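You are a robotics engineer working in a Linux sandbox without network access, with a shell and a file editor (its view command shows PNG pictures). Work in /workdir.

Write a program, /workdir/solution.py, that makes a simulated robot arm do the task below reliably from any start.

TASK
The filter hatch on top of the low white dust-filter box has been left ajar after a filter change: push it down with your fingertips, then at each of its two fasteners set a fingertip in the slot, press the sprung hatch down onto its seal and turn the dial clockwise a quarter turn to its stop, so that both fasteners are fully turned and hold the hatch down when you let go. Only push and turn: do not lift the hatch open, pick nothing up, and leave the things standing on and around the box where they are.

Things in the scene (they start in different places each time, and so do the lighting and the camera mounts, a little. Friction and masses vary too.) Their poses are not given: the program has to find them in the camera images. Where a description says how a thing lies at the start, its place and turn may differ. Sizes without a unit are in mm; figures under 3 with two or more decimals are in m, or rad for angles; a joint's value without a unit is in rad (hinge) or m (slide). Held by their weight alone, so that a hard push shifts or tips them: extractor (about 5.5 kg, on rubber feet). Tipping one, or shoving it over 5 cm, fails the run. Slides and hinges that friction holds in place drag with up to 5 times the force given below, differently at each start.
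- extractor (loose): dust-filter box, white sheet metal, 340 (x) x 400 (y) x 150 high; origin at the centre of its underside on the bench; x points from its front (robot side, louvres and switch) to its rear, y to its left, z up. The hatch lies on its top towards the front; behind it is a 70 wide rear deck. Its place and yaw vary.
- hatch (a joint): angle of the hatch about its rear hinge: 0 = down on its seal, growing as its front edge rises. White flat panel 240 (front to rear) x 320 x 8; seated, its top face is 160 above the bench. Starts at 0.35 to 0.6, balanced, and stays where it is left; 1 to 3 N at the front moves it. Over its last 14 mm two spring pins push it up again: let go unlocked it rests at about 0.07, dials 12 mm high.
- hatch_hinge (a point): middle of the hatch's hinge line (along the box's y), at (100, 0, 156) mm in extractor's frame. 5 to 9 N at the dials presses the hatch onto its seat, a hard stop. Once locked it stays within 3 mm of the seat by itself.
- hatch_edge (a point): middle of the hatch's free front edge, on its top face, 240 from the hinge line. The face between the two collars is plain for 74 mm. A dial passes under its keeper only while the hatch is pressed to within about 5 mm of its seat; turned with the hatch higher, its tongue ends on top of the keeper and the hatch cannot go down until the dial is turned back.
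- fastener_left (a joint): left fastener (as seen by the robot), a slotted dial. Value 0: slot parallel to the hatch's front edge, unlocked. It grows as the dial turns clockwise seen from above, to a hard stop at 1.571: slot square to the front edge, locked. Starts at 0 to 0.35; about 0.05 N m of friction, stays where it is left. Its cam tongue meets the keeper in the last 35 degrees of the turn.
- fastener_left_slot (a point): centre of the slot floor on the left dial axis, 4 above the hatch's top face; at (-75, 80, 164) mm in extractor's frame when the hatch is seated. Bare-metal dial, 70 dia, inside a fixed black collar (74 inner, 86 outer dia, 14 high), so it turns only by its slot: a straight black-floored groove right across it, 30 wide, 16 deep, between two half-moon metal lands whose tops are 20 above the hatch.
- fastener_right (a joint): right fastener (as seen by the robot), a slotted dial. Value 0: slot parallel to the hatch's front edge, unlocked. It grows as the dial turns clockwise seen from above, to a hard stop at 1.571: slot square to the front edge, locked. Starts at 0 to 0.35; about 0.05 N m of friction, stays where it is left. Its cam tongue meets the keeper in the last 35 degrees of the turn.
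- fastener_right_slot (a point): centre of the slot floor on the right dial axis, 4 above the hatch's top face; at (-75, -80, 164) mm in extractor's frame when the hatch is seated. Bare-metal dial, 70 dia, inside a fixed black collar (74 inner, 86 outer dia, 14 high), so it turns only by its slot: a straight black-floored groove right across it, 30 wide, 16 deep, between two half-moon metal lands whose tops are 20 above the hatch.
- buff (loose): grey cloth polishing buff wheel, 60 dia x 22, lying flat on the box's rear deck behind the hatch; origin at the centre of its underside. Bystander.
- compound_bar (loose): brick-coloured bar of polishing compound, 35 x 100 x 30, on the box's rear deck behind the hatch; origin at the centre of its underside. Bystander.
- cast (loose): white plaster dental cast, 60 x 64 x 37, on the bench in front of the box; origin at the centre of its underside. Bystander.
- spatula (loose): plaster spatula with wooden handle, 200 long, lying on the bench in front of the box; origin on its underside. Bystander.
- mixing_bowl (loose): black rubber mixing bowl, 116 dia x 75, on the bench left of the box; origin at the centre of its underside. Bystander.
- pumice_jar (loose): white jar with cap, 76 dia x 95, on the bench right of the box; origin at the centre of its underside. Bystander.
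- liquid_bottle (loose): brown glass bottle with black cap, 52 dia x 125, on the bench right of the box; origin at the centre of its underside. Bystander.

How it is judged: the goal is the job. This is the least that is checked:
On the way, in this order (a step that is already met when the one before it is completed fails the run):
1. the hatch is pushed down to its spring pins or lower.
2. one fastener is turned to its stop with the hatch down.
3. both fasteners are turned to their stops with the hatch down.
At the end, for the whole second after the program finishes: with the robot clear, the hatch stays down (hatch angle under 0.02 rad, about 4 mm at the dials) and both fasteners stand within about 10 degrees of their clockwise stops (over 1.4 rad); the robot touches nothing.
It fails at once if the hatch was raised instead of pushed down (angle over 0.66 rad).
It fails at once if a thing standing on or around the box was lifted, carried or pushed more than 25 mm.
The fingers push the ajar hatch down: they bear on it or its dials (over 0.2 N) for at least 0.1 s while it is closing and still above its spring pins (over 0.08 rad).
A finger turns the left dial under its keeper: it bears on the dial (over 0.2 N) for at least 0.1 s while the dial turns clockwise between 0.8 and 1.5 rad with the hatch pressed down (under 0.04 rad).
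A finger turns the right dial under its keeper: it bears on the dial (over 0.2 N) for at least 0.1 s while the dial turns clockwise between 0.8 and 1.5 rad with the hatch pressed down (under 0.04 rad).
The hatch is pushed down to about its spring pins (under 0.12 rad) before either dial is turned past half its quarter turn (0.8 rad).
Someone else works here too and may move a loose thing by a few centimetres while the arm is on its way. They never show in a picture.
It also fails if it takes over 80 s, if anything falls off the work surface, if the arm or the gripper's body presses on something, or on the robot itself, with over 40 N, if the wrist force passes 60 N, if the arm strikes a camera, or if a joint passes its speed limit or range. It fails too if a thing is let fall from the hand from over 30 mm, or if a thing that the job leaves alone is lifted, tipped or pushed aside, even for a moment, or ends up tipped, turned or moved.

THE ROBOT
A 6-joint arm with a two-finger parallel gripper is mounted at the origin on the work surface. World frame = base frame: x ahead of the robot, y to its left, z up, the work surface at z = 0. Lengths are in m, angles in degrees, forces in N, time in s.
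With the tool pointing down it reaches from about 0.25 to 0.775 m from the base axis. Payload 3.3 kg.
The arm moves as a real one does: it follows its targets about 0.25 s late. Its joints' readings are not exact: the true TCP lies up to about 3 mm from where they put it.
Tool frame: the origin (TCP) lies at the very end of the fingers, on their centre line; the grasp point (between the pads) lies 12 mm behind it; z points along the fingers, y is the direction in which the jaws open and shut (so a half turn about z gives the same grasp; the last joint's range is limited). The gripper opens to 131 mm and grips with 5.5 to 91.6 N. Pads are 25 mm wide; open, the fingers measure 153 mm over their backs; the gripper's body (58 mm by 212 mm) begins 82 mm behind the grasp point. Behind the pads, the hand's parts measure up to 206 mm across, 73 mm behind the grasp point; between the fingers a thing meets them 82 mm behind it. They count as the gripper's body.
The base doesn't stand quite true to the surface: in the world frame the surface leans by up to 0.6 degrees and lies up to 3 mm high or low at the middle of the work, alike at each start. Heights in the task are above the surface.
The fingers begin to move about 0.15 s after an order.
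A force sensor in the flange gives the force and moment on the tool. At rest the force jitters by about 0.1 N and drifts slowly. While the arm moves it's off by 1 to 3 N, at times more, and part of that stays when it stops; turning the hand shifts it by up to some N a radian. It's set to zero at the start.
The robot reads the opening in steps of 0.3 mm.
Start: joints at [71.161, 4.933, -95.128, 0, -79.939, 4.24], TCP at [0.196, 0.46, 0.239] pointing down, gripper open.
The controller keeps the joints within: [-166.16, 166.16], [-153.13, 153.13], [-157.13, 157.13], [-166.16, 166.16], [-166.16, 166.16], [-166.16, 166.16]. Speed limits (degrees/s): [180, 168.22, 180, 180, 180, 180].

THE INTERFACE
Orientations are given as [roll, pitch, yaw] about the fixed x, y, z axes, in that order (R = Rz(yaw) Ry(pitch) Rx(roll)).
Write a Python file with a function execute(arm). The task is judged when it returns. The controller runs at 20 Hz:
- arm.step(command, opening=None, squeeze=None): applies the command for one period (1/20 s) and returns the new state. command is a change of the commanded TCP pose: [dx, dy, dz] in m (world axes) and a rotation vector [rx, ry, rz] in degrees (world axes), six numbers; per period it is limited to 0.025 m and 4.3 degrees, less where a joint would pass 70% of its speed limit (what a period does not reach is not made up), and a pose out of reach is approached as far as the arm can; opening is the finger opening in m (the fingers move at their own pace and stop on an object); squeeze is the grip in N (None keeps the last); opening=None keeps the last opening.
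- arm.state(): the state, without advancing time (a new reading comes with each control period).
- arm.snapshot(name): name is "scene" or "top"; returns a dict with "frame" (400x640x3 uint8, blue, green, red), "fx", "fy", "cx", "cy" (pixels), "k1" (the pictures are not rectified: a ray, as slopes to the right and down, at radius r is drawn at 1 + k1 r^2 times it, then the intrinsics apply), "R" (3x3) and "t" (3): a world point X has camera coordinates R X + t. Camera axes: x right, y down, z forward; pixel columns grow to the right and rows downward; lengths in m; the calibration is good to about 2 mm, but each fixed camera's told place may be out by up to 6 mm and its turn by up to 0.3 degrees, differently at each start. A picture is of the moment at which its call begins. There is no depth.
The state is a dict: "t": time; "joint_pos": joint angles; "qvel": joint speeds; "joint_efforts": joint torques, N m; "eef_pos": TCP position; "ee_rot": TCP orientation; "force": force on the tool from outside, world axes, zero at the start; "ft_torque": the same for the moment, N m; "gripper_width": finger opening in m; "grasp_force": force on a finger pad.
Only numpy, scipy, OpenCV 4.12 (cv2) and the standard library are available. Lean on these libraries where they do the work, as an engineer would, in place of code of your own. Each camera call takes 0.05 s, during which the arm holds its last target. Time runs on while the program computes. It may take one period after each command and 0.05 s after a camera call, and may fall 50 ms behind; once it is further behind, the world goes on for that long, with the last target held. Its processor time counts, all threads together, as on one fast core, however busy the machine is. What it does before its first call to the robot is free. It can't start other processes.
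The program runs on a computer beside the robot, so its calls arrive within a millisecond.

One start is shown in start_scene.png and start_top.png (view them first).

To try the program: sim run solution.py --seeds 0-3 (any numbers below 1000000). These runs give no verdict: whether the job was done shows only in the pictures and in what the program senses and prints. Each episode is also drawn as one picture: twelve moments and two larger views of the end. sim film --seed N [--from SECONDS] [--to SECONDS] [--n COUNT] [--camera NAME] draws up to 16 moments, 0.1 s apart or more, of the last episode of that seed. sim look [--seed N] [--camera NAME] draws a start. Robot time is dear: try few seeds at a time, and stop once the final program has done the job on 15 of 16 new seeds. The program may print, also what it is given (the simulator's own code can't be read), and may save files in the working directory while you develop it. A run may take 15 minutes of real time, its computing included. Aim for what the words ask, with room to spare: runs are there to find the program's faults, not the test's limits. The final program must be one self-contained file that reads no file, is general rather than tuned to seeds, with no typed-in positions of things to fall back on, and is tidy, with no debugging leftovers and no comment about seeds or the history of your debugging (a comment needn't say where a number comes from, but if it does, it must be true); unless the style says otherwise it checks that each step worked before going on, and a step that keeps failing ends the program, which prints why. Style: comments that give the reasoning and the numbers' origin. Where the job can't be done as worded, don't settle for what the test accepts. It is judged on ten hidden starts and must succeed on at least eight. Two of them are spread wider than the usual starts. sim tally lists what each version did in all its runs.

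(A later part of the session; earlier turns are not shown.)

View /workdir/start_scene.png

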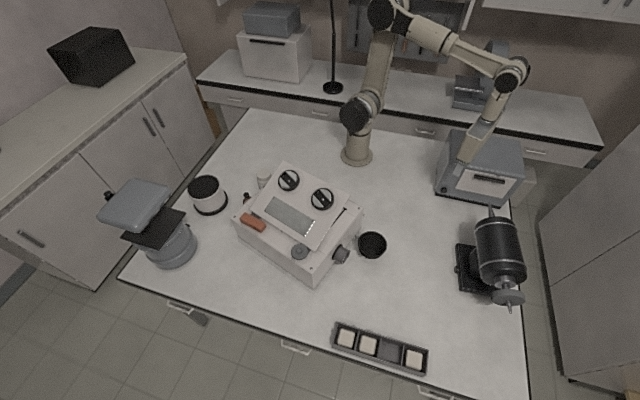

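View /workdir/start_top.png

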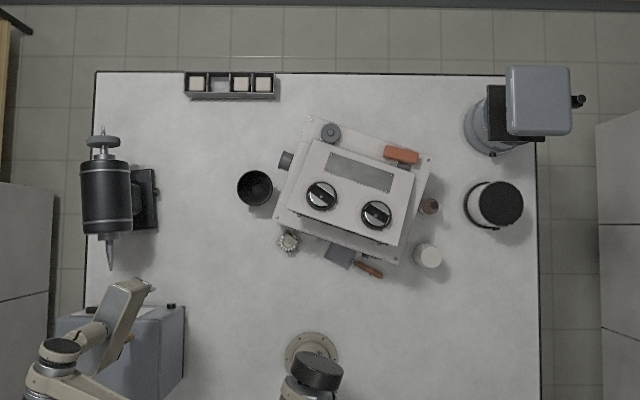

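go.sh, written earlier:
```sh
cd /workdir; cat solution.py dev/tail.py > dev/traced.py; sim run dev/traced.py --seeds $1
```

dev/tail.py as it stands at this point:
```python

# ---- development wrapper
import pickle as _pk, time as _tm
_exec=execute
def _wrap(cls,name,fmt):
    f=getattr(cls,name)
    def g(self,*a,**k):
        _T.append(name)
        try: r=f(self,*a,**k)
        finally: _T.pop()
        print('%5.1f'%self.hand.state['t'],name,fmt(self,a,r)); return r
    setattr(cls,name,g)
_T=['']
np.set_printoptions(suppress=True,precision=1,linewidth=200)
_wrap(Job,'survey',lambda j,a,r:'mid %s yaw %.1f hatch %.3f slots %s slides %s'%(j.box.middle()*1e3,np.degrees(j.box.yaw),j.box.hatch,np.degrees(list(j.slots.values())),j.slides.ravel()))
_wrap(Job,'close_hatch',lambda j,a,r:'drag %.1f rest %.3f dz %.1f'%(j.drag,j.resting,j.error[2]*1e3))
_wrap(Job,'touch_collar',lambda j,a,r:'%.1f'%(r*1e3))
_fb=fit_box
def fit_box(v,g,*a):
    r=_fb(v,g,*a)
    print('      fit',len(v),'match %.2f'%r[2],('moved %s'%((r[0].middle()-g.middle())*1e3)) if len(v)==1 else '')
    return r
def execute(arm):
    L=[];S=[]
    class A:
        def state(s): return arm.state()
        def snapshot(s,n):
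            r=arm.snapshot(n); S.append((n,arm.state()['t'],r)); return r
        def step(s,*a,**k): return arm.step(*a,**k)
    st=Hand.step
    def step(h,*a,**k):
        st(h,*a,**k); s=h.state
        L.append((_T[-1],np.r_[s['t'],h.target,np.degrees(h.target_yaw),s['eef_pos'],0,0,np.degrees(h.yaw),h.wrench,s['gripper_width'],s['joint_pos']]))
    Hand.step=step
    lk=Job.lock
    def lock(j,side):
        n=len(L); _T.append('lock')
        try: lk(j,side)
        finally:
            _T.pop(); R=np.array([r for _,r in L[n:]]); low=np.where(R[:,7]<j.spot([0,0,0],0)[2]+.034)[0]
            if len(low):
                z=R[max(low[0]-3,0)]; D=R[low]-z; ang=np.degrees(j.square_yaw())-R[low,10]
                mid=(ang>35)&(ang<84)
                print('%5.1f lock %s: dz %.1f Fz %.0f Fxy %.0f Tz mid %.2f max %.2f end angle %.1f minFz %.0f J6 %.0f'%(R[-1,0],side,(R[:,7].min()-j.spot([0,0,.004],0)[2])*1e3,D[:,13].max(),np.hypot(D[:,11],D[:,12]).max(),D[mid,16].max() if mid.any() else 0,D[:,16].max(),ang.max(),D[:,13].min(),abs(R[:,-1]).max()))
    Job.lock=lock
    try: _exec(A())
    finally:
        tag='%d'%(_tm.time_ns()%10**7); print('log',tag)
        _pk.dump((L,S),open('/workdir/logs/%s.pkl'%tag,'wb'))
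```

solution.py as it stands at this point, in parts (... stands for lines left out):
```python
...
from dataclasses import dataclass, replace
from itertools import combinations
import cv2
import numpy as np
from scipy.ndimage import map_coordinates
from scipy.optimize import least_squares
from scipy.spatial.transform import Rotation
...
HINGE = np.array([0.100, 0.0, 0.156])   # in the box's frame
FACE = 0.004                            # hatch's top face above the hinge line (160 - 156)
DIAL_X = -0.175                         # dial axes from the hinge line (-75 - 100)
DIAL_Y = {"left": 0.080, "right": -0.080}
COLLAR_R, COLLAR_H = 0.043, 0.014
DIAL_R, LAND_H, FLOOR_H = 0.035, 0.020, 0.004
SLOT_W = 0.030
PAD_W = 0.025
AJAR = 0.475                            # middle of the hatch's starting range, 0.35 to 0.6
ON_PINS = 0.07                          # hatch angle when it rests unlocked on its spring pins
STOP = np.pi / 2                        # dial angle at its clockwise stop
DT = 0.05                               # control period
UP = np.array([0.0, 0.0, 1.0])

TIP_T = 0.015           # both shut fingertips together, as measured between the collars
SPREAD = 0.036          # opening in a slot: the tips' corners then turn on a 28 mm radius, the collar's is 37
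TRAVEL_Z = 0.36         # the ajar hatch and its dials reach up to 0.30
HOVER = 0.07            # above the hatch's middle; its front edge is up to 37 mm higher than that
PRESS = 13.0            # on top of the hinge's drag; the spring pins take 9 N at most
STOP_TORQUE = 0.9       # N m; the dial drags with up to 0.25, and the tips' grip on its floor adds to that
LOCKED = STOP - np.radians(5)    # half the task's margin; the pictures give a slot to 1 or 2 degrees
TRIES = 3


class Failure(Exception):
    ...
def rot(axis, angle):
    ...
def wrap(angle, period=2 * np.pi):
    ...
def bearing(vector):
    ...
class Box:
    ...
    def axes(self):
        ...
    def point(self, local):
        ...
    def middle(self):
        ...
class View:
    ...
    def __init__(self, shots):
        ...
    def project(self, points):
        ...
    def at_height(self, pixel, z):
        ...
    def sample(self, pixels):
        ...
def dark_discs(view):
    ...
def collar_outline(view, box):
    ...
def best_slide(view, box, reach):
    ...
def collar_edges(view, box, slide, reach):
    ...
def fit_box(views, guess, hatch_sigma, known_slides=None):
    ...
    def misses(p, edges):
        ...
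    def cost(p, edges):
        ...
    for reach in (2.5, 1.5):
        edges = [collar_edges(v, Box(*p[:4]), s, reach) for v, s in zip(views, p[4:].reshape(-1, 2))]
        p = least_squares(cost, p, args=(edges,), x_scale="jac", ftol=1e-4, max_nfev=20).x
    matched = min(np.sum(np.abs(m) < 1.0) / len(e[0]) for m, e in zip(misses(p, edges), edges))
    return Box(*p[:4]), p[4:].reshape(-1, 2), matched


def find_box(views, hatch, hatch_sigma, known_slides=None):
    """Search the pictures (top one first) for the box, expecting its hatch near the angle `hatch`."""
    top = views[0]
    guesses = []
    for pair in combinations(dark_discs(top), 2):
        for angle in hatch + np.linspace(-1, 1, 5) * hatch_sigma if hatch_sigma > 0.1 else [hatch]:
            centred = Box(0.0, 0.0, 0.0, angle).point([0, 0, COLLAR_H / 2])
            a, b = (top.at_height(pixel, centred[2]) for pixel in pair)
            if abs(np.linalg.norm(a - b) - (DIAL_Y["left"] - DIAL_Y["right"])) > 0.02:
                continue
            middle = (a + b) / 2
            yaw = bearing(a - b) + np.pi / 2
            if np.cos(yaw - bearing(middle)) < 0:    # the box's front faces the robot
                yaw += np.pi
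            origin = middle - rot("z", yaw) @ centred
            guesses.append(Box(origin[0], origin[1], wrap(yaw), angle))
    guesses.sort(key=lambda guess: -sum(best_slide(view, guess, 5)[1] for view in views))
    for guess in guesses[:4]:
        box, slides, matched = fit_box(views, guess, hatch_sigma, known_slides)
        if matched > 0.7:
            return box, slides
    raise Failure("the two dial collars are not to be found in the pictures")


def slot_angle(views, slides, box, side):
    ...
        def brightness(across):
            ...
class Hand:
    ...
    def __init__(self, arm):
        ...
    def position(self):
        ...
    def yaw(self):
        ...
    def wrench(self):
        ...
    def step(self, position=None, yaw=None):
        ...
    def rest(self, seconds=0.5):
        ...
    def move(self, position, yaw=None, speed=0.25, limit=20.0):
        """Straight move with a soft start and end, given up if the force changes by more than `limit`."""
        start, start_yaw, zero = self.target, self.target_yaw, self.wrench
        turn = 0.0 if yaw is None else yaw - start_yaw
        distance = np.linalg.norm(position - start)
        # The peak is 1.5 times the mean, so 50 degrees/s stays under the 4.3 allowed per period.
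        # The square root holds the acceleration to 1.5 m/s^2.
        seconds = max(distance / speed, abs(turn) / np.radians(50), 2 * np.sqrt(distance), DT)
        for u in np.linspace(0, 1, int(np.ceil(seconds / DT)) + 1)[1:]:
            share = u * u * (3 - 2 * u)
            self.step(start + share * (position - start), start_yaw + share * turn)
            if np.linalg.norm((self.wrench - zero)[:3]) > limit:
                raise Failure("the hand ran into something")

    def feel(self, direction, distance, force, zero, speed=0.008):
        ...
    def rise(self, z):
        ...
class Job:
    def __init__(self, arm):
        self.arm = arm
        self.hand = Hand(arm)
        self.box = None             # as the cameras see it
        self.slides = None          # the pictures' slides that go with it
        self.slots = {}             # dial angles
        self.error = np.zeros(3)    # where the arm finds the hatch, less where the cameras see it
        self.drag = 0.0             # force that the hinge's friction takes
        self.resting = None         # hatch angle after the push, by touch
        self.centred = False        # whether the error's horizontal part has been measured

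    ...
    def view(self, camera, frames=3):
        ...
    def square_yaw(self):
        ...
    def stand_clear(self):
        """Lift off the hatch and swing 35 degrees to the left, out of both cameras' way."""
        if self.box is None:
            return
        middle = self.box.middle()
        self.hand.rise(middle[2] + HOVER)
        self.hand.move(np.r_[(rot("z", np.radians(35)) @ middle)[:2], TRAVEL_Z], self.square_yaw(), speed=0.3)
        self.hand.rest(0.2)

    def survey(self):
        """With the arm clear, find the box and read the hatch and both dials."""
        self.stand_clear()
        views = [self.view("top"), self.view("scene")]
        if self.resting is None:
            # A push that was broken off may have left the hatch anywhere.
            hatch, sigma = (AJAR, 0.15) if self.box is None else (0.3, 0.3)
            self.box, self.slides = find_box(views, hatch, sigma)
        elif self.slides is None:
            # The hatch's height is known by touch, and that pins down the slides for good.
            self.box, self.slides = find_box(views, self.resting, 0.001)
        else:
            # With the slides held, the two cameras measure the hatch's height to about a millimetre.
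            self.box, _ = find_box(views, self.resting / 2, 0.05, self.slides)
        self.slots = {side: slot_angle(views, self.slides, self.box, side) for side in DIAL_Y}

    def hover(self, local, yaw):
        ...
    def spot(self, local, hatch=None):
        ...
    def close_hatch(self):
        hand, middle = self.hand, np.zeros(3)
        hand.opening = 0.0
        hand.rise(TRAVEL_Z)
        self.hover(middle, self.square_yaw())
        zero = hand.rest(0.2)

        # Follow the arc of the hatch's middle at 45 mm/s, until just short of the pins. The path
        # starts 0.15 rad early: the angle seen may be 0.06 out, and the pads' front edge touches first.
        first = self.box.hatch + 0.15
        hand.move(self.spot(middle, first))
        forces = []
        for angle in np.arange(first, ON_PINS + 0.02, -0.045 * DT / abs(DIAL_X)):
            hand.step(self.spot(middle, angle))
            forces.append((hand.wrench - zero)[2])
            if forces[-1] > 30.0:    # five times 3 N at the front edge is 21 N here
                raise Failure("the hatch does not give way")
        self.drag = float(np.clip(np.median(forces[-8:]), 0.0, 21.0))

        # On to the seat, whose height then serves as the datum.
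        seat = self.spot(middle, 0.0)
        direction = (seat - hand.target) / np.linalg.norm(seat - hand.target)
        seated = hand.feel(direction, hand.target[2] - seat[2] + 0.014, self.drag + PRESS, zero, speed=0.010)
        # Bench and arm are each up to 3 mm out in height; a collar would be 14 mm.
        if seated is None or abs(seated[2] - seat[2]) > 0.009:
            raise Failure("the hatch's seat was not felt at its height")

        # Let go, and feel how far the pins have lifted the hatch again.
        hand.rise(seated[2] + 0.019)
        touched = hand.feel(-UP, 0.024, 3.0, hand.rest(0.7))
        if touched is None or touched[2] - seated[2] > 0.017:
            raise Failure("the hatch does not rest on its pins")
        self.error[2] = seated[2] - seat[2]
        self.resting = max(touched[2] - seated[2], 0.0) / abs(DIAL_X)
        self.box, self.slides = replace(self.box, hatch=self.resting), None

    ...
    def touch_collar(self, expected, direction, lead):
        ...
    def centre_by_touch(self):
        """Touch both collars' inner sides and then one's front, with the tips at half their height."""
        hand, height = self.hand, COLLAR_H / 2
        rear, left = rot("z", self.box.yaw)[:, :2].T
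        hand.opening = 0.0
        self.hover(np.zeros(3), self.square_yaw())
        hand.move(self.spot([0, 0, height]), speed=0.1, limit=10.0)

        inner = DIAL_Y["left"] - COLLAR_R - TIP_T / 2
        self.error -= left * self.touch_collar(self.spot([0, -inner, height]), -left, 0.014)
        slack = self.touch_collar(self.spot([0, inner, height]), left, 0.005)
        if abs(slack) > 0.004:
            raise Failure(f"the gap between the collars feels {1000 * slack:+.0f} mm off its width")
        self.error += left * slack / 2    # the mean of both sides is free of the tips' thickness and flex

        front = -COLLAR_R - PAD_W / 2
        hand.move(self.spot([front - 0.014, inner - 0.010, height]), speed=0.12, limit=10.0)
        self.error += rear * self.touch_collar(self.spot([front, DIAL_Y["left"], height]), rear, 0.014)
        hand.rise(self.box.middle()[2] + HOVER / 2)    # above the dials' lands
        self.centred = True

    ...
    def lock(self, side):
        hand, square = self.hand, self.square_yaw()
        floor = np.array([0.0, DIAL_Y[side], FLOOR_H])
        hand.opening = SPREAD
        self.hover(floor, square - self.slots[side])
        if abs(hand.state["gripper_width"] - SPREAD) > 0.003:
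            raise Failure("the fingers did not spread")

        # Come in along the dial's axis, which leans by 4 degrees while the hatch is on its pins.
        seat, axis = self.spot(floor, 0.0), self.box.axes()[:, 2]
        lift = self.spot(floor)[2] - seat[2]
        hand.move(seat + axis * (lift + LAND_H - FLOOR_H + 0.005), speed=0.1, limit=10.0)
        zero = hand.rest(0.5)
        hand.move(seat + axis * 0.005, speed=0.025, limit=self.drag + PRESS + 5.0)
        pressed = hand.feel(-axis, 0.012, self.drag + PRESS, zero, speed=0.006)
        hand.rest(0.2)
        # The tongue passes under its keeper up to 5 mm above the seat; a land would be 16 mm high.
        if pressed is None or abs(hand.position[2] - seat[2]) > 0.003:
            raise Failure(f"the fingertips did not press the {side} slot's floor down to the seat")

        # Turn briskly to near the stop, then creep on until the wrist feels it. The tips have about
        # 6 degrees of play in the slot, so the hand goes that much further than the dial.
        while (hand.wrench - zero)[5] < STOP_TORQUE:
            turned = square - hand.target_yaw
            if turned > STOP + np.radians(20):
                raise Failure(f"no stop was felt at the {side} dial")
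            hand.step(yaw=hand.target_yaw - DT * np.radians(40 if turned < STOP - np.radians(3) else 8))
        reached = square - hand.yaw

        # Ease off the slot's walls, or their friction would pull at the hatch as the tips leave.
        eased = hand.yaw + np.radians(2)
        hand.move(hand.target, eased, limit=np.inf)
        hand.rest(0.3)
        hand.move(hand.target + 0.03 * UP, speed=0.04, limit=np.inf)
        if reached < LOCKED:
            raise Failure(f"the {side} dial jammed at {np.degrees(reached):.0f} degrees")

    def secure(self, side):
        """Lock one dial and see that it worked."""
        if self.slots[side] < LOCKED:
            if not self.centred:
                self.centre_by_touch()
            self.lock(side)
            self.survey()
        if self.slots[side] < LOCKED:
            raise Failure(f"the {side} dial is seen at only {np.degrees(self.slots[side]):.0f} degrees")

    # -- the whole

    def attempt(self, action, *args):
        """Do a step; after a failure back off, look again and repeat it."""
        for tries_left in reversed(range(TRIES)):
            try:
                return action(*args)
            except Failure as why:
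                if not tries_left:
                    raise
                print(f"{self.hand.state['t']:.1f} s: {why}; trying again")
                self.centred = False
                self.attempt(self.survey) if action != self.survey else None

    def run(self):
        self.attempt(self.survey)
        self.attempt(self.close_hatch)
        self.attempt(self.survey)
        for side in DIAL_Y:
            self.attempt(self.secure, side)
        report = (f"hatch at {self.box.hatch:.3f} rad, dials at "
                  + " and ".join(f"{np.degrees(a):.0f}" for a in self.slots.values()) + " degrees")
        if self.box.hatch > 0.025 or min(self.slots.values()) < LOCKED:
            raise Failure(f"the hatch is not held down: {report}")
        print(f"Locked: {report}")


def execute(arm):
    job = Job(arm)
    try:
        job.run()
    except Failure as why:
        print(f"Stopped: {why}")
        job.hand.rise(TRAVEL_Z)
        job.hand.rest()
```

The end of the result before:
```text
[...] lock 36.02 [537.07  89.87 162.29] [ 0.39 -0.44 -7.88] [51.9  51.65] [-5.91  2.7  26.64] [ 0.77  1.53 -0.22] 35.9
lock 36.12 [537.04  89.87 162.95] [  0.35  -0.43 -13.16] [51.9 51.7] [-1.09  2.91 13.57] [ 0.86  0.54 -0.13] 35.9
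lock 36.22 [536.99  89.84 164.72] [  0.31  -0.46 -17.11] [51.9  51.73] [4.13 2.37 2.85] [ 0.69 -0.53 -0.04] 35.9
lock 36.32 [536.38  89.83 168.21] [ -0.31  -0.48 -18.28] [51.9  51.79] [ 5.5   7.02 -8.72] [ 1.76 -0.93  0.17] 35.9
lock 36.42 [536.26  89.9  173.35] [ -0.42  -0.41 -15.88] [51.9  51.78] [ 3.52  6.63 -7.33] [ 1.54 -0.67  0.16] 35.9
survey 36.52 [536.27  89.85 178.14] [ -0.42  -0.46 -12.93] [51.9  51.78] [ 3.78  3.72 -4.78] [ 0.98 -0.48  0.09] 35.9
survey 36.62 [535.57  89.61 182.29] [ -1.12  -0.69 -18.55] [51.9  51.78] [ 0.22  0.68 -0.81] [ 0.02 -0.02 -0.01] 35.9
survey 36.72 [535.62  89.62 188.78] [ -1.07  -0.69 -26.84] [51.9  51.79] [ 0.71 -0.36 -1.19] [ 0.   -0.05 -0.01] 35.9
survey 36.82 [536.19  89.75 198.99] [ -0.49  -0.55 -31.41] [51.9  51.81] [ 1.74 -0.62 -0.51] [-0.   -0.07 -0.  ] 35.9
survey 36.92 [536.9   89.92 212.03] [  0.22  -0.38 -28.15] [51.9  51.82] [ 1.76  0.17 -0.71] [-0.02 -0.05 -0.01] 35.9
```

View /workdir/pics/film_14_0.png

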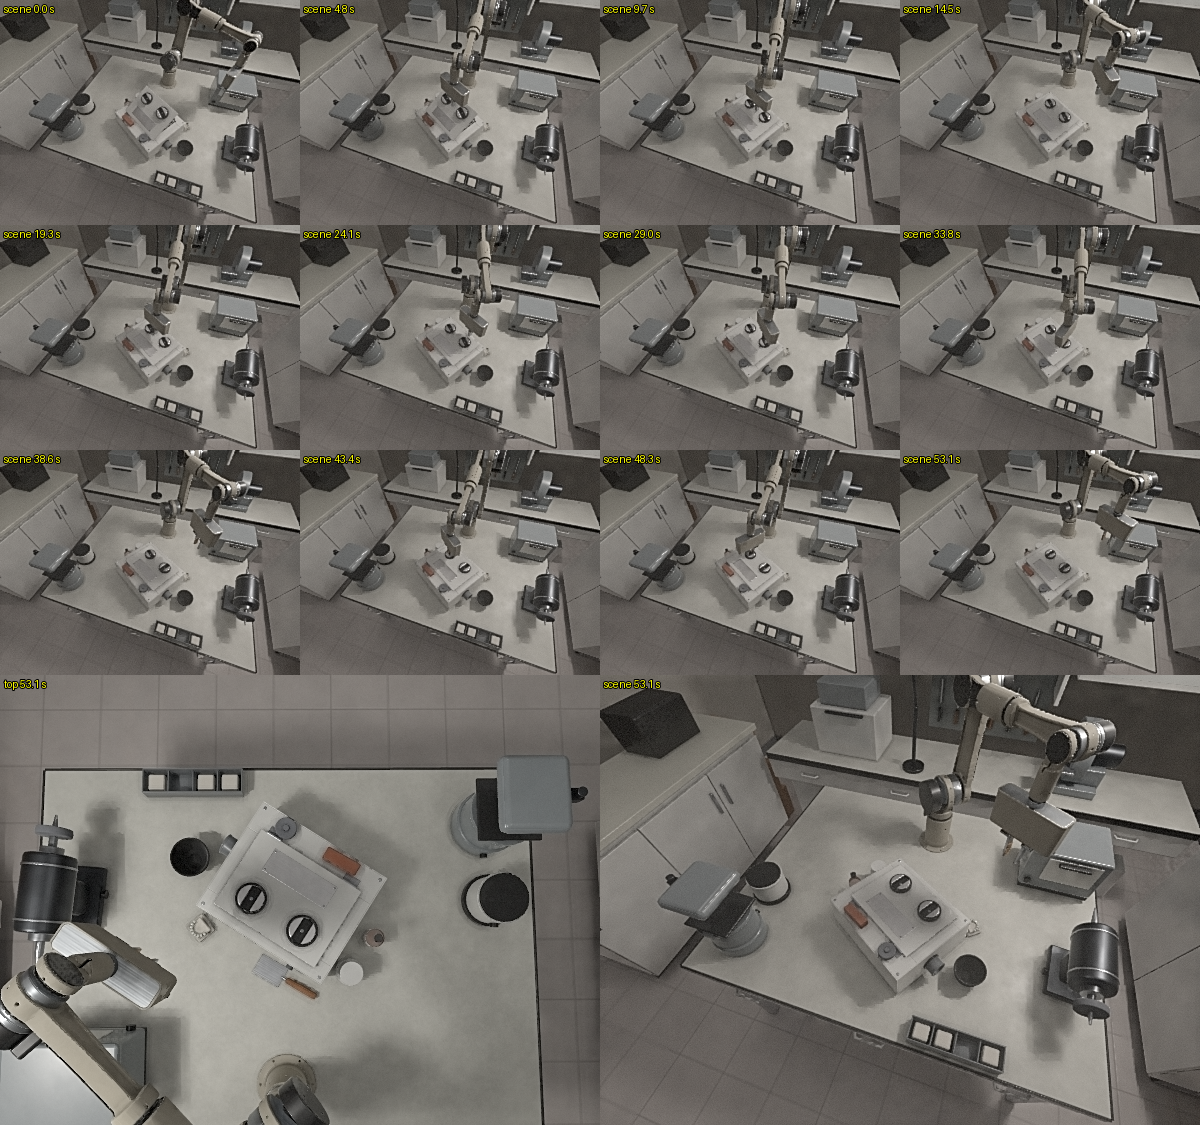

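```bash
cd /workdir; python3 - <<'E'
s=open('solution.py').read()
a=s.index("        # Turn briskly"); b=s.index("    def secure")
s=s[:a]+'''        reached = self.turn_to_stop(square, zero)
        self.leave_slot(square - min(reached - PLAY, STOP), zero)
        if reached < LOCKED:
            raise Failure(f"the {side} dial jammed at {np.degrees(reached):.0f} degrees")

    def turn_to_stop(self, square, zero):
        """Turn briskly to near the stop, then creep on until the wrist feels it. Returns the hand's angle."""
        hand = self.hand
        centre, give = hand.target, np.zeros(3)
        while True:
            load = hand.wrench - zero
            turned = square - hand.target_yaw
            if load[5] > STOP_TORQUE:
                return square - hand.yaw
            if turned > STOP + PLAY + np.radians(12):
                raise Failure("no stop was felt at the dial")
            if np.linalg.norm(load[:3]) > 45.0:
                raise Failure("the fingertips bind in the slot")
            # Tips that are a little off the dial's axis get dragged sideways: give way, by 0.3 mm/s
            # per N, which is slow enough for an arm that is 0.25 s late. The side force is taken from
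            # the moment, whose zero shifts far less than the force's as the hand turns.
            side_force = np.array([-load[4], load[3], 0.0]) / LEVER
            give = np.clip(give + 0.0003 * DT * side_force, -0.004, 0.004)
            rate = np.radians(40 if turned < STOP - np.radians(3) else 8)
            hand.step(centre + give, hand.target_yaw - rate * DT)

    def leave_slot(self, slot_yaw, zero):
        """Take the tips out without turning the dial back or pulling at the hatch."""
        hand = self.hand
        # While they press on the floor, the tips would take the dial with them: only unwind the strain.
        eased = hand.yaw + np.radians(1)
        for _ in range(30):
            if (hand.wrench - zero)[2] < 5.0:
                break
            hand.step(hand.target + 0.015 * DT * UP, eased)
        # Off the floor, line up with the slot so that its walls let go.
        hand.move(hand.target, slot_yaw, limit=np.inf)
        hand.move(hand.target + 0.02 * UP, speed=0.04, limit=np.inf)

'''+s[b:]
s=s.replace("PRESS = 13.0 ","PRESS = 12.0 ")
s=s.replace("TRAVEL_Z = 0.36 ","""PLAY = np.radians(6)    # the spread tips (51 x 25 mm) turn this far in the 30 mm slot before they bear
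LEVER = 0.22            # fingertips below the force sensor: moment over force, as measured at a collar
TRAVEL_Z = 0.36 """)
s=s.replace("""        zero = hand.rest(0.5)
        hand.move(seat + axis * 0.005""","""        zero = hand.rest(0.5)
        hand.move(seat + axis * 0.005""")
s=s.replace("self.drag + PRESS, zero, speed=0.006)","self.drag + PRESS, zero, speed=0.005)")
open('solution.py','w').write(s)
E
sh dev/go.sh 0-3 | grep -v "fit 2"
```

```text
seed 0: ran (52.87 s, 0.12 s of it while the program computed)
  peaks (forces smoothed over 0.04 s; joint_speed as a share of its limit): {'wrist_N': 36.37, 'joint_speed': 0.33}
  printed:
      0.0 survey mid [518.2   5.  253.9] yaw -32.8 hatch 0.571 slots [18.3 11. ] slides [-1.2 -1.3  1.  -1.4]
          fit 1 match 0.99 moved [ 0.  -0.1 -0. ]
     11.0 close_hatch drag 1.7 rest 0.066 dz -0.2
     15.3 survey mid [492.7  22.3 171.5] yaw -32.8 hatch 0.066 slots [18.6 12.2] slides [-0.4 -2.   0.4 -1.6]
          fit 1 match 0.94 moved [ 0.  -0.5 -0. ]
     20.7 touch_collar -1.1
     22.8 touch_collar -0.2
     27.0 touch_collar 1.1
          fit 1 match 0.89 moved [-0.6 -0.3 -0. ]
     36.4 lock left: dz -1.7 Fz 36 Fxy 16 Tz mid 0.25 max 1.01 end angle 93.9 minFz -10 J6 128
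     38.8 survey mid [491.8  22.4 161.7] yaw -32.8 hatch 0.010 slots [90.4 12.3] slides [-0.4 -2.   0.4 -1.6]
          fit 1 match 0.92 moved [-0.4 -0.6 -0. ]
     48.8 lock right: dz -0.8 Fz 32 Fxy 17 Tz mid 0.17 max 1.31 end angle 97.7 minFz -3 J6 136
     51.2 survey mid [491.8  22.4 161.6] yaw -32.7 hatch 0.009 slots [90.4 90.2] slides [-0.4 -2.   0.4 -1.6]
    Locked: hatch at 0.009 rad, dials at 90 and 90 degrees
    log 3980092
seed 1: ran (50.5 s, 0.2 s of it while the program computed)
  peaks (forces smoothed over 0.04 s; joint_speed as a share of its limit): {'wrist_N': 36.24, 'joint_speed': 0.29}
  printed:
      0.0 survey mid [490.  145.9 225.5] yaw 10.3 hatch 0.386 slots [ 8.6 16.5] slides [-1.4  0.5 -1.4  0.1]
          fit 1 match 0.96 moved [ 0.1 -0.1 -0. ]
      9.8 close_hatch drag 1.6 rest 0.066 dz -0.3
     11.8 survey mid [471.8 141.5 171.5] yaw 10.3 hatch 0.066 slots [ 8.4 17.1] slides [-1.5  0.1 -1.1  1.5]
          fit 1 match 0.90 moved [ 0.1 -0.5 -0. ]
     17.7 touch_collar 3.3
     19.8 touch_collar -0.1
     24.3 touch_collar 4.3
          fit 1 match 0.89 moved [ 0.2 -0.4 -0. ]
     34.0 lock left: dz -1.2 Fz 37 Fxy 10 Tz mid 0.17 max 1.01 end angle 94.9 minFz -1 J6 114
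     36.5 survey mid [470.8 141.5 160.8] yaw 10.0 hatch 0.005 slots [90.3 16.5] slides [-1.5  0.1 -1.1  1.5]
          fit 1 match 0.90 moved [-0.2 -0.5 -0. ]
     46.5 lock right: dz -1.2 Fz 32 Fxy 15 Tz mid 0.09 max 1.08 end angle 97.4 minFz -1 J6 99
     48.9 survey mid [470.9 141.5 159.9] yaw 10.2 hatch -0.000 slots [90.3 90.7] slides [-1.5  0.1 -1.1  1.5]
    Locked: hatch at -0.000 rad, dials at 90 and 91 degrees
    log 4372775
seed 2: ran (51.15 s, 0.25 s of it while the program computed)
  peaks (forces smoothed over 0.04 s; joint_speed as a share of its limit): {'wrist_N': 34.87, 'joint_speed': 0.33}
  printed:
      0.0 survey mid [550.8 -82.1 244.5] yaw -39.1 hatch 0.507 slots [14.   3.5] slides [-0.7 -1.7  1.9  0.8]
          fit 1 match 0.88 moved [-0.7  0.4 -0. ]
     11.0 close_hatch drag 0.5 rest 0.066 dz -0.4
     12.9 survey mid [530.7 -66.7 171.5] yaw -39.2 hatch 0.066 slots [15.1  3.9] slides [-0.1 -2.2  1.4  0.8]
          fit 1 match 0.89 moved [-0.3  0.6 -0. ]
     18.4 touch_collar -1.4
     20.4 touch_collar -0.2
     24.6 touch_collar 0.8
          fit 1 match 0.89 moved [-0.1  0.1 -0. ]
     34.4 lock left: dz -1.7 Fz 35 Fxy 9 Tz mid 0.23 max 1.01 end angle 94.8 minFz -7 J6 137
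     36.9 survey mid [530.1 -66.3 162.1] yaw -39.1 hatch 0.012 slots [90.6  4.6] slides [-0.1 -2.2  1.4  0.8]
          fit 1 match 0.92 moved [ 0. -0. -0.]
     47.0 lock right: dz -0.7 Fz 33 Fxy 12 Tz mid 0.24 max 0.90 end angle 96.8 minFz -5 J6 125
     49.5 survey mid [530.  -66.5 161.9] yaw -39.0 hatch 0.011 slots [90.4 90.4] slides [-0.1 -2.2  1.4  0.8]
    Locked: hatch at 0.011 rad, dials at 90 and 90 degrees
    log 1674596
seed 3: ran (49.92 s, 0.17 s of it while the program computed)
  peaks (forces smoothed over 0.04 s; joint_speed as a share of its limit): {'wrist_N': 35.49, 'joint_speed': 0.34}
  printed:
      0.0 survey mid [493.8 -52.4 216.4] yaw -14.0 hatch 0.329 slots [ 8.6 10.1] slides [ 0.2 -0.8  0.7 -0.2]
          fit 1 match 0.99 moved [-0.3  0.2 -0. ]
     10.0 close_hatch drag 1.4 rest 0.066 dz -0.1
     11.9 survey mid [479.  -48.9 171.5] yaw -14.0 hatch 0.066 slots [8.5 9.3] slides [ 0.3 -1.2  0.6  1.3]
          fit 1 match 1.00 moved [-0.4 -0.  -0. ]
     16.8 touch_collar -5.2
     18.9 touch_collar -0.0
     23.3 touch_collar 3.6
          fit 1 match 0.97 moved [-0.3  0.  -0. ]
     33.2 lock left: dz -1.5 Fz 36 Fxy 9 Tz mid 0.12 max 0.97 end angle 96.3 minFz -2 J6 118
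     35.7 survey mid [478.1 -48.7 161.1] yaw -14.0 hatch 0.006 slots [89.2  9.7] slides [ 0.3 -1.2  0.6  1.3]
          fit 1 match 0.94 moved [-0.4 -0.4 -0. ]
     45.8 lock right: dz -0.9 Fz 33 Fxy 10 Tz mid 0.12 max 1.05 end angle 97.3 minFz -1 J6 101
     48.2 survey mid [478.2 -48.8 160.4] yaw -14.0 hatch 0.002 slots [89.1 89.7] slides [ 0.3 -1.2  0.6  1.3]
    Locked: hatch at 0.002 rad, dials at 89 and 90 degrees
    log 558139
seed 0 drawn, picture: /workdir/pics/film_18_0.png
seed 1 drawn, picture: /workdir/pics/film_18_1.png
seed 2 drawn, picture: /workdir/pics/film_18_2.png
seed 3 drawn, picture: /workdir/pics/film_18_3.png
4 run
```

```bash
cd /workdir; python3 - <<'E'
s=open('solution.py').read()
a=s.index("            # Tips that are a little"); b=s.index("            rate = np")
s=s[:a]+'''            # Tips that are a little off the dial's axis get dragged sideways, and the press creeps up.
            # Give way to both by 0.3 mm/s per N, slow enough for an arm that is 0.25 s late. The side
            # force is taken from the moment, whose zero shifts far less as the hand turns. Upwards
            # the limit is the 3 mm by which the target lies under the seat, so the hatch stays down.
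            excess = np.array([-load[4] / LEVER, load[3] / LEVER, load[2] - (self.drag + PRESS + 4.0)])
            give = np.clip(give + 0.0003 * DT * excess, [-0.004, -0.004, 0.0], [0.004, 0.004, 0.003])
'''+s[b:]
open('solution.py','w').write(s)
s=open('dev/tail.py').read()
s=s.replace("J6 %.0f'%(","J6 %.0f | turn: Fzmin %.0f zmax %.1f'%(").replace("abs(R[:,-1]).max()))","abs(R[:,-1]).max(),D[mid,13].min() if mid.any() else 0,(R[low][mid,7].max()-j.spot([0,0,.004],0)[2])*1e3 if mid.any() else 0))")
s=s.replace("mid=(ang>35)&(ang<84)","mid=(ang>35)&(ang<84)&(np.arange(len(ang))<ang.argmax())")
open('dev/tail.py','w').write(s)
E
sh dev/go.sh 4-7 | grep -v "fit 2"
```

```text
seed 4: ran (52.03 s, 0.12 s of it while the program computed)
  peaks (forces smoothed over 0.04 s; joint_speed as a share of its limit): {'wrist_N': 30.7, 'joint_speed': 0.32}
  printed:
      0.0 survey mid [544.3  -5.4 253.7] yaw -5.9 hatch 0.569 slots [ 0.6 18. ] slides [0.2 0.8 0.2 0.5]
          fit 1 match 0.97 moved [-0.3 -0.2 -0. ]
     11.1 close_hatch drag 1.3 rest 0.069 dz -0.5
     13.0 survey mid [517.2  -2.3 172.1] yaw -5.6 hatch 0.069 slots [ 1.8 18.8] slides [ 0.3  0.1  0.1 -0.4]
          fit 1 match 0.82 moved [ 0.1  0.1 -0. ]
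     18.5 touch_collar -0.6
     20.7 touch_collar 0.0
     25.3 touch_collar 4.5
          fit 1 match 0.79 moved [-0.1 -0.2 -0. ]
     35.5 lock left: dz -1.2 Fz 31 Fxy 13 Tz mid 0.16 max 1.23 end angle 98.0 minFz -0 J6 116 | turn: Fzmin 19 zmax -0.8
     38.0 survey mid [516.8  -2.3 160.3] yaw -5.4 hatch 0.002 slots [90.5 19.5] slides [ 0.3  0.1  0.1 -0.4]
          fit 1 match 0.83 moved [-0.9 -0.6 -0. ]
     48.0 lock right: dz -0.8 Fz 27 Fxy 14 Tz mid 0.24 max 1.13 end angle 97.9 minFz -2 J6 98 | turn: Fzmin 20 zmax -0.5
     50.4 survey mid [516.6  -2.5 160.5] yaw -5.5 hatch 0.003 slots [90.5 90.2] slides [ 0.3  0.1  0.1 -0.4]
    Locked: hatch at 0.003 rad, dials at 90 and 90 degrees
    log 840452
seed 5: ran (50.08 s, 0.12 s of it while the program computed)
  peaks (forces smoothed over 0.04 s; joint_speed as a share of its limit): {'wrist_N': 32.72, 'joint_speed': 0.61}
  printed:
      0.0 survey mid [579.5  13.4 211.9] yaw -35.7 hatch 0.302 slots [7.5 7.9] slides [-0.3  0.3 -0.4 -1.8]
          fit 1 match 0.93 moved [ 0.1 -0.3 -0. ]
     10.0 close_hatch drag 1.6 rest 0.064 dz -0.8
     12.0 survey mid [566.3  20.4 171.2] yaw -35.7 hatch 0.064 slots [7.7 8.4] slides [-0.3 -0.2 -0.5  0.3]
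          fit 1 match 0.94 moved [ 0.3 -0.4 -0. ]
     17.3 touch_collar -2.7
     19.4 touch_collar -0.2
     23.6 touch_collar 1.3
          fit 1 match 0.94 moved [-0.  -0.3 -0. ]
     33.6 lock left: dz -1.6 Fz 32 Fxy 13 Tz mid 0.28 max 0.96 end angle 96.7 minFz -7 J6 128 | turn: Fzmin 19 zmax -1.2
     36.0 survey mid [565.6  20.7 161. ] yaw -35.9 hatch 0.006 slots [90.2  8.5] slides [-0.3 -0.2 -0.5  0.3]
          fit 1 match 0.92 moved [ 0.3 -0.5 -0. ]
     46.0 lock right: dz -0.6 Fz 24 Fxy 12 Tz mid 0.14 max 1.24 end angle 97.5 minFz -4 J6 136 | turn: Fzmin 18 zmax -0.4
     48.4 survey mid [565.4  20.5 160.8] yaw -35.8 hatch 0.004 slots [89.5 89.6] slides [-0.3 -0.2 -0.5  0.3]
    Locked: hatch at 0.004 rad, dials at 90 and 90 degrees
    log 6883210
seed 6: ran (50.92 s, 0.12 s of it while the program computed)
  peaks (forces smoothed over 0.04 s; joint_speed as a share of its limit): {'wrist_N': 26.63, 'joint_speed': 0.35}
  printed:
      0.0 survey mid [481.6 -89.  260.3] yaw 1.2 hatch 0.615 slots [14. 14.] slides [0.2 1.1 0.2 1.1]
          fit 1 match 1.00 moved [-0.3 -0.3 -0. ]
     11.3 close_hatch drag 1.2 rest 0.066 dz 0.3
     13.1 survey mid [447.2 -90.4 171.6] yaw 1.2 hatch 0.066 slots [13.1 13.8] slides [0.1 0.2 0.3 0.8]
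          fit 1 match 0.97 moved [-0.1 -0.   0. ]
     18.2 touch_collar -3.0
     20.4 touch_collar 0.0
     24.7 touch_collar 2.6
          fit 1 match 0.93 moved [-0.3  0.   0. ]
     34.6 lock left: dz -1.2 Fz 26 Fxy 9 Tz mid 0.31 max 0.98 end angle 96.7 minFz -1 J6 99 | turn: Fzmin 18 zmax -0.8
     37.0 survey mid [446.4 -90.7 161. ] yaw 1.3 hatch 0.006 slots [90.1 14. ] slides [0.1 0.2 0.3 0.8]
          fit 1 match 0.94 moved [ 0.2  0.1 -0. ]
     46.9 lock right: dz -0.8 Fz 24 Fxy 8 Tz mid 0.19 max 0.91 end angle 97.2 minFz -1 J6 80 | turn: Fzmin 19 zmax -0.6
     49.3 survey mid [446.5 -90.7 161. ] yaw 1.3 hatch 0.006 slots [90.2 89.1] slides [0.1 0.2 0.3 0.8]
    Locked: hatch at 0.006 rad, dials at 90 and 89 degrees
    log 6127577
seed 7: ran (50.44 s, 0.19 s of it while the program computed)
  peaks (forces smoothed over 0.04 s; joint_speed as a share of its limit): {'wrist_N': 32.83, 'joint_speed': 0.3}
  printed:
      0.0 survey mid [475.9  89.6 225.5] yaw -6.2 hatch 0.385 slots [17.5 -0.2] slides [ 0.7 -0.3  1.  -1.4]
          fit 1 match 1.00 moved [ 0.  0. -0.]
      9.9 close_hatch drag 1.5 rest 0.066 dz -0.0
     11.8 survey mid [456.1  90.  171.5] yaw -6.2 hatch 0.066 slots [18.   0.3] slides [ 0.5 -0.9  1.1  0.4]
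          fit 1 match 1.00 moved [-0.  0. -0.]
     17.0 touch_collar -3.2
     19.1 touch_collar -0.1
     23.9 touch_collar 6.3
          fit 1 match 0.97 moved [-0.   0.1 -0. ]
     33.6 lock left: dz -1.3 Fz 32 Fxy 12 Tz mid 0.23 max 1.21 end angle 97.7 minFz -5 J6 128 | turn: Fzmin 17 zmax -0.8
     36.1 survey mid [455.5  90.1 161.6] yaw -6.2 hatch 0.009 slots [90.1  0.3] slides [ 0.5 -0.9  1.1  0.4]
          fit 1 match 0.97 moved [-0.3 -0.4 -0. ]
     46.3 lock right: dz -0.9 Fz 26 Fxy 9 Tz mid 0.17 max 1.03 end angle 97.4 minFz -1 J6 110 | turn: Fzmin 17 zmax -0.6
     48.8 survey mid [455.5  90.1 160.8] yaw -6.1 hatch 0.004 slots [90.4 89.9] slides [ 0.5 -0.9  1.1  0.4]
    Locked: hatch at 0.004 rad, dials at 90 and 90 degrees
    log 9347845
seed 4 drawn, picture: /workdir/pics/film_22_4.png
seed 5 drawn, picture: /workdir/pics/film_22_5.png
seed 6 drawn, picture: /workdir/pics/film_22_6.png
seed 7 drawn, picture: /workdir/pics/film_22_7.png
4 run
```

```bash
cd /workdir; python3 - <<'E'
import pickle,numpy as np
np.set_printoptions(suppress=True,linewidth=200,precision=2)
L=pickle.load(open('logs/6883210.pkl','rb'))[0]; R=np.array([r for _,r in L]); v=np.diff(R[:,-6:],axis=0)/np.diff(R[:,0])[:,None]
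i=np.abs(v).max(1).argmax(); print(R[i,0],v[i]); print(R[i-16:i+20:3][:,[0,1,2,3,5,6,7,18,19,20,21,22,23]])
s=open('solution.py').read()
s=s.replace("        hand.rise(self.box.middle()[2] + HOVER / 2)    # above the dials' lands\n","""        hand.rise(self.box.middle()[2] + .04)
        hand.move(self.spot([-front+.008,.08,.04])); hand.move(self.spot([-front+.008,.08,.008]),speed=.05)
        e=self.spot([COLLAR_R,.08,COLLAR_H])+rear*PAD_W/2; e[2]=self.spot([-front,.08,.008])[2]
        self.touch_collar(e,-rear,.008); raise SystemExit
""")
open('dev/rear.py','w').write(s.replace("raise SystemExit","hand.rise(.3); raise KeyError").replace("    except Failure as why:\n        print(f\"Stopped","    except (Failure,KeyError) as why:\n        print(f\"Stopped")+open('dev/tail.py').read())
E
sim run dev/rear.py --seeds 7 | grep -v "fit"
```

```text
2.2667 [ -53.81    7.88    0.01   -0.01    7.27 -110.16]
[[   1.47    0.24    0.41    0.35    0.21    0.45    0.36   69.59    3.12  -82.51    0.01  -94.1     0.16]
 [   1.62    0.27    0.38    0.35    0.22    0.43    0.36   66.72    1.58  -84.34    0.01  -94.1    -6.33]
 [   1.77    0.3     0.33    0.34    0.25    0.4     0.35   62.27   -0.32  -86.83    0.01  -93.62  -16.04]
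 [   1.92    0.34    0.29    0.33    0.28    0.36    0.34   56.32   -2.06  -89.31    0.01  -92.86  -28.6 ]
 [   2.07    0.39    0.24    0.32    0.32    0.32    0.34   49.15   -3.1   -91.21    0.01  -91.96  -43.37]
 [   2.22    0.43    0.19    0.31    0.36    0.27    0.33   41.23   -3.18  -92.13    0.01  -90.93  -59.5 ]
 [   2.37    0.47    0.14    0.3     0.4     0.22    0.32   33.18   -2.    -92.08    0.01  -89.87  -75.99]
 [   2.52    0.51    0.1     0.3     0.44    0.17    0.31   25.62    0.59  -90.63    0.01  -88.86  -91.83]
 [   2.67    0.54    0.06    0.29    0.48    0.13    0.3    19.01    3.96  -88.06    0.01  -88.07 -106.18]
 [   2.82    0.56    0.03    0.29    0.52    0.09    0.3    13.63    7.64  -84.92    0.01  -87.56 -118.37]
 [   2.97    0.58    0.02    0.28    0.54    0.05    0.29    9.6    11.03  -81.78    0.01  -87.34 -127.9 ]
 [   3.12    0.58    0.01    0.28    0.56    0.03    0.29    6.97   13.59  -79.29    0.01  -87.29 -134.31]]
seed 7: ran (31.06 s, 0.11 s of it while the program computed)
  peaks (forces smoothed over 0.04 s; joint_speed as a share of its limit): {'wrist_N': 17.15, 'joint_speed': 0.3}
  printed:
      0.0 survey mid [475.9  89.6 225.5] yaw -6.2 hatch 0.385 slots [17.5 -0.2] slides [ 0.7 -0.3  1.  -1.4]
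      9.9 close_hatch drag 1.5 rest 0.066 dz -0.0
     11.8 survey mid [456.1  90.  171.5] yaw -6.2 hatch 0.066 slots [18.   0.3] slides [ 0.5 -0.9  1.1  0.4]
     17.0 touch_collar -3.2
     19.1 touch_collar -0.1
     23.9 touch_collar 6.3
     28.0 touch_collar 2.1
    Stopped: 
    log 2485892
seed 7 drawn, picture: /workdir/pics/film_23_7.png
1 run
```

```bash
cd /workdir; python3 - <<'E'
s=open('solution.py').read()
def rep(a,b):
    global s
    assert s.count(a)==1,a
    s=s.replace(a,b)
rep("PAD_W = 0.025\n","")
rep("TIP_T = 0.015           # both shut fingertips together, as measured between the collars\n",
"TIP_T, TIP_W = 0.015, 0.023    # thickness and width of the shut fingertips, as they feel against the collars\n")
rep("PAD_W / 2","TIP_W / 2")
rep('''        # The peak is 1.5 times the mean, so 50 degrees/s stays under the 4.3 allowed per period.
        # The square root holds the acceleration to 1.5 m/s^2.
        seconds = max(distance / speed, abs(turn) / np.radians(50), 2 * np.sqrt(distance), DT)
''','''        wrist_turn = wrap(bearing(position) - bearing(start)) - turn    # it also undoes the base's swing
        # What a period does not reach is lost. The peak rate is 1.5 times the mean, so these stay under
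        # the 86 degrees/s of a command and the 126 of a joint; the root allows 1.5 m/s^2.
        seconds = max(distance / speed, abs(turn) / np.radians(50), abs(wrist_turn) / np.radians(65),
                      2 * np.sqrt(distance), DT)
''')
rep('''                raise Failure("the hand ran into something")''','''                self.step(self.position)    # call back the target, which is well ahead of the arm
                raise Failure("the hand ran into something")''')
rep('''                raise Failure("the hatch does not give way")''','''                hand.step(hand.position)
                raise Failure("the hatch does not give way")''')
rep('''def find_box(views, hatch, hatch_sigma, known_slides=None):
    """Search the pictures (top one first) for the box, expecting its hatch near the angle `hatch`."""
    top = views[0]
    guesses = []
    for pair in combinations(dark_discs(top), 2):
        for angle in hatch + np.linspace(-1, 1, 5) * hatch_sigma if hatch_sigma > 0.1 else [hatch]:
''','''def find_box(views, hatch, hatch_sigma, last=None, known_slides=None):
    """Search the pictures (top one first) for the box, expecting its hatch near the angle `hatch`.

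    The guesses are where it was last seen and every pair of dark discs that are as far apart as the dials.
    """
    top = views[0]
    guesses = [] if last is None else [replace(last, hatch=hatch)]
    angles = hatch + np.linspace(-1, 1, 5) * hatch_sigma if hatch_sigma > 0.1 else [hatch]
    for pair in combinations(dark_discs(top), 2):
        for angle in angles:
''')
rep("find_box(views, hatch, sigma)","find_box(views, hatch, sigma, self.box)")
rep("find_box(views, self.resting, 0.001)","find_box(views, self.resting, 0.001, self.box)")
rep("0.05, self.slides)","0.05, self.box, self.slides)")
rep('''        """Lift off the hatch and swing 35 degrees to the left, out of both cameras' way."""''','''        """Lift off the hatch and stand 35 degrees to its left at mid reach, out of both cameras' way."""''')
rep('''        self.hand.move(np.r_[(rot("z", np.radians(35)) @ middle)[:2], TRAVEL_Z], self.square_yaw(), speed=0.3)
''','''        aside = rot("z", bearing(middle) + np.radians(35)) @ [0.5, 0.0, TRAVEL_Z]
        self.hand.move(aside, self.square_yaw(), speed=0.3)
''')
rep('''        # Follow the arc of the hatch's middle at 45 mm/s, until just short of the pins. The path
        # starts 0.15 rad early: the angle seen may be 0.06 out, and the pads' front edge touches first.
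        first = self.box.hatch + 0.15
''','''        # Follow the arc of the hatch's middle at 45 mm/s. It starts 0.15 rad early, as the angle seen
        # may be 0.06 out and the pads' front edge touches first. It ends at 0.12 rad, 21 mm above the
        # seat, so that even tips that had landed on a dial would meet the hard stop slowly.
        first = max(self.box.hatch, ON_PINS) + 0.15
''')
rep("np.arange(first, ON_PINS + 0.02,","np.arange(first, 0.12,")
rep('''        hand.opening = 0.0
        self.hover(np.zeros(3)''','''        hand.opening = 0.0
        self.error[:2] = 0.0
        self.hover(np.zeros(3)''')
a=s.index("        hand.move(seat + axis * 0.005"); b=s.index("    def turn_to_stop")
s=s[:a]+'''        force = self.drag + PRESS
        if hand.feel(-axis, hand.target[2] - seat[2] - 0.004, force, zero, speed=0.015) is not None:
            hand.step(hand.position)
            raise Failure(f"the fingertips missed the {side} slot")
        pressed = hand.feel(-axis, 0.011, force, zero, speed=0.005)
        hand.rest(0.2)
        # The tongue passes under its keeper up to 5 mm above the seat.
        if pressed is None or abs(hand.position[2] - seat[2]) > 0.003:
            raise Failure(f"the hatch did not go down to its seat at the {side} dial")

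        try:
            self.turn_to_stop(square, zero)
        finally:
            self.leave_slot(zero)

'''+s[b:]
rep(" until the wrist feels it. Returns the hand's angle."," until the wrist feels it.")
rep('''                return square - hand.yaw
''','''                if square - hand.yaw < LOCKED:
                    raise Failure(f"the dial jammed at {np.degrees(square - hand.yaw):.0f} degrees")
                return
''')
rep("def leave_slot(self, slot_yaw, zero)","def leave_slot(self, zero)")
rep("        eased = hand.yaw + np.radians(1)\n","        eased, slot_yaw = hand.yaw + np.radians(1), hand.yaw + PLAY\n")
a=s.index("    def attempt"); b=s.index("        report = (")
s=s[:a]+'''    def attempt(self, action, *args):
        """Take a fresh look and do a step; after a failure, back off and do both again."""
        for tries_left in reversed(range(TRIES)):
            try:
                if not self.fresh:
                    self.survey()
                return action(*args)
            except Failure as why:
                if not tries_left:
                    raise
                print(f"{self.hand.state['t']:.1f} s: {why}; trying again")
                self.fresh = self.centred = False

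    def run(self):
        self.attempt(self.close_hatch)
        for side in DIAL_Y:
            self.attempt(self.secure, side)
'''+s[b:]
rep("        self.centred = False        #","        self.fresh = False          # whether the last survey still holds\n        self.centred = False        #")
rep("for side in DIAL_Y}\n","for side in DIAL_Y}\n        self.fresh = True\n")
rep("        self.box, self.slides = replace(self.box, hatch=self.resting), None\n","        self.box, self.slides, self.fresh = replace(self.box, hatch=self.resting), None, False\n")
rep("Take a fresh look and do a step; after a failure, back off and do both again.","Do a step on an up-to-date survey; after a failure back off, look again and repeat it.")
rep("self.box.hatch > 0.025","self.box.hatch > HELD")
rep("TRIES = 3","HELD = 0.02             # the task's limit for a hatch that stays down\nTRIES = 3")
open('solution.py','w').write(s)
open('dev/inj.py','w').write(s+open('dev/tail.py').read()+'''
_sv=Job.survey; _n=[0]
def _s(j):
    _sv(j); _n[0]+=1
    if _n[0]==1: j.box=replace(j.box,x=j.box.x+.02,y=j.box.y-.025)
    if _n[0]==4: j.error[0]+=.008
Job.survey=_s
''')
E
sim run dev/inj.py --seeds 8 | grep -v "fit 2"
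```

```text
seed 8: ran (71.46 s, 0.21 s of it while the program computed)
  peaks (forces smoothed over 0.04 s; joint_speed as a share of its limit): {'wrist_N': 27.68, 'joint_speed': 0.31}
  printed:
      0.0 survey mid [554.3  23.5 255.7] yaw 2.0 hatch 0.583 slots [8.  8.7] slides [-0.3  0.6  0.5  1.9]
          fit 1 match 0.22 moved [ 9.9 25.5  0. ]
    3.4 s: the box is no longer where it was seen; trying again
      4.9 survey mid [554.7  23.7 254.4] yaw 2.0 hatch 0.574 slots [8.  8.1] slides [-0.3  0.7  0.5  1.6]
          fit 1 match 1.00 moved [ 0.2 -0.1 -0. ]
     14.7 close_hatch drag 1.8 rest 0.066 dz -0.5
     16.6 survey mid [525.   23.2 171.5] yaw 2.1 hatch 0.066 slots [8.  8.7] slides [-0.1  0.5  0.3  1.3]
          fit 1 match 0.94 moved [0.6 0.2 0. ]
     21.7 touch_collar -3.8
     23.8 touch_collar -0.1
     27.4 touch_collar -2.4
          fit 1 match 0.90 moved [0.7 0.4 0. ]
     38.0 lock left: dz -1.1 Fz 28 Fxy 14 Tz mid 0.13 max 1.22 end angle 97.7 minFz -0 J6 111 | turn: Fzmin 19 zmax -0.8
     40.5 survey mid [524.2  23.4 161. ] yaw 2.2 hatch 0.006 slots [90.3  9. ] slides [-0.1  0.5  0.3  1.3]
          fit 1 match 0.94 moved [-0.2 -0.7 -0. ]
     44.4 lock right: dz 15.2 Fz 19 Fxy 6 Tz mid 0.00 max 0.00 end angle 9.0 minFz -1 J6 40 | turn: Fzmin 0 zmax 0.0
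    44.4 s: the fingertips missed the right slot; trying again
     46.5 survey mid [524.2  23.3 160.7] yaw 2.1 hatch 0.004 slots [90.2  8.8] slides [-0.1  0.5  0.3  1.3]
          fit 1 match 0.92 moved [-0.3 -0.5 -0. ]
     51.6 touch_collar -3.6
     53.7 touch_collar -0.2
     57.4 touch_collar -2.6
          fit 1 match 0.93 moved [-0.6 -0.7 -0. ]
     67.3 lock right: dz -0.9 Fz 27 Fxy 13 Tz mid 0.30 max 1.19 end angle 97.4 minFz -3 J6 94 | turn: Fzmin 20 zmax -0.7
     69.8 survey mid [524.2  23.2 160.8] yaw 2.2 hatch 0.005 slots [90.1 89.6] slides [-0.1  0.5  0.3  1.3]
    Locked: hatch at 0.005 rad, dials at 90 and 90 degrees
    log 8766425
seed 8 drawn, picture: /workdir/pics/film_24_8.png
1 run
```

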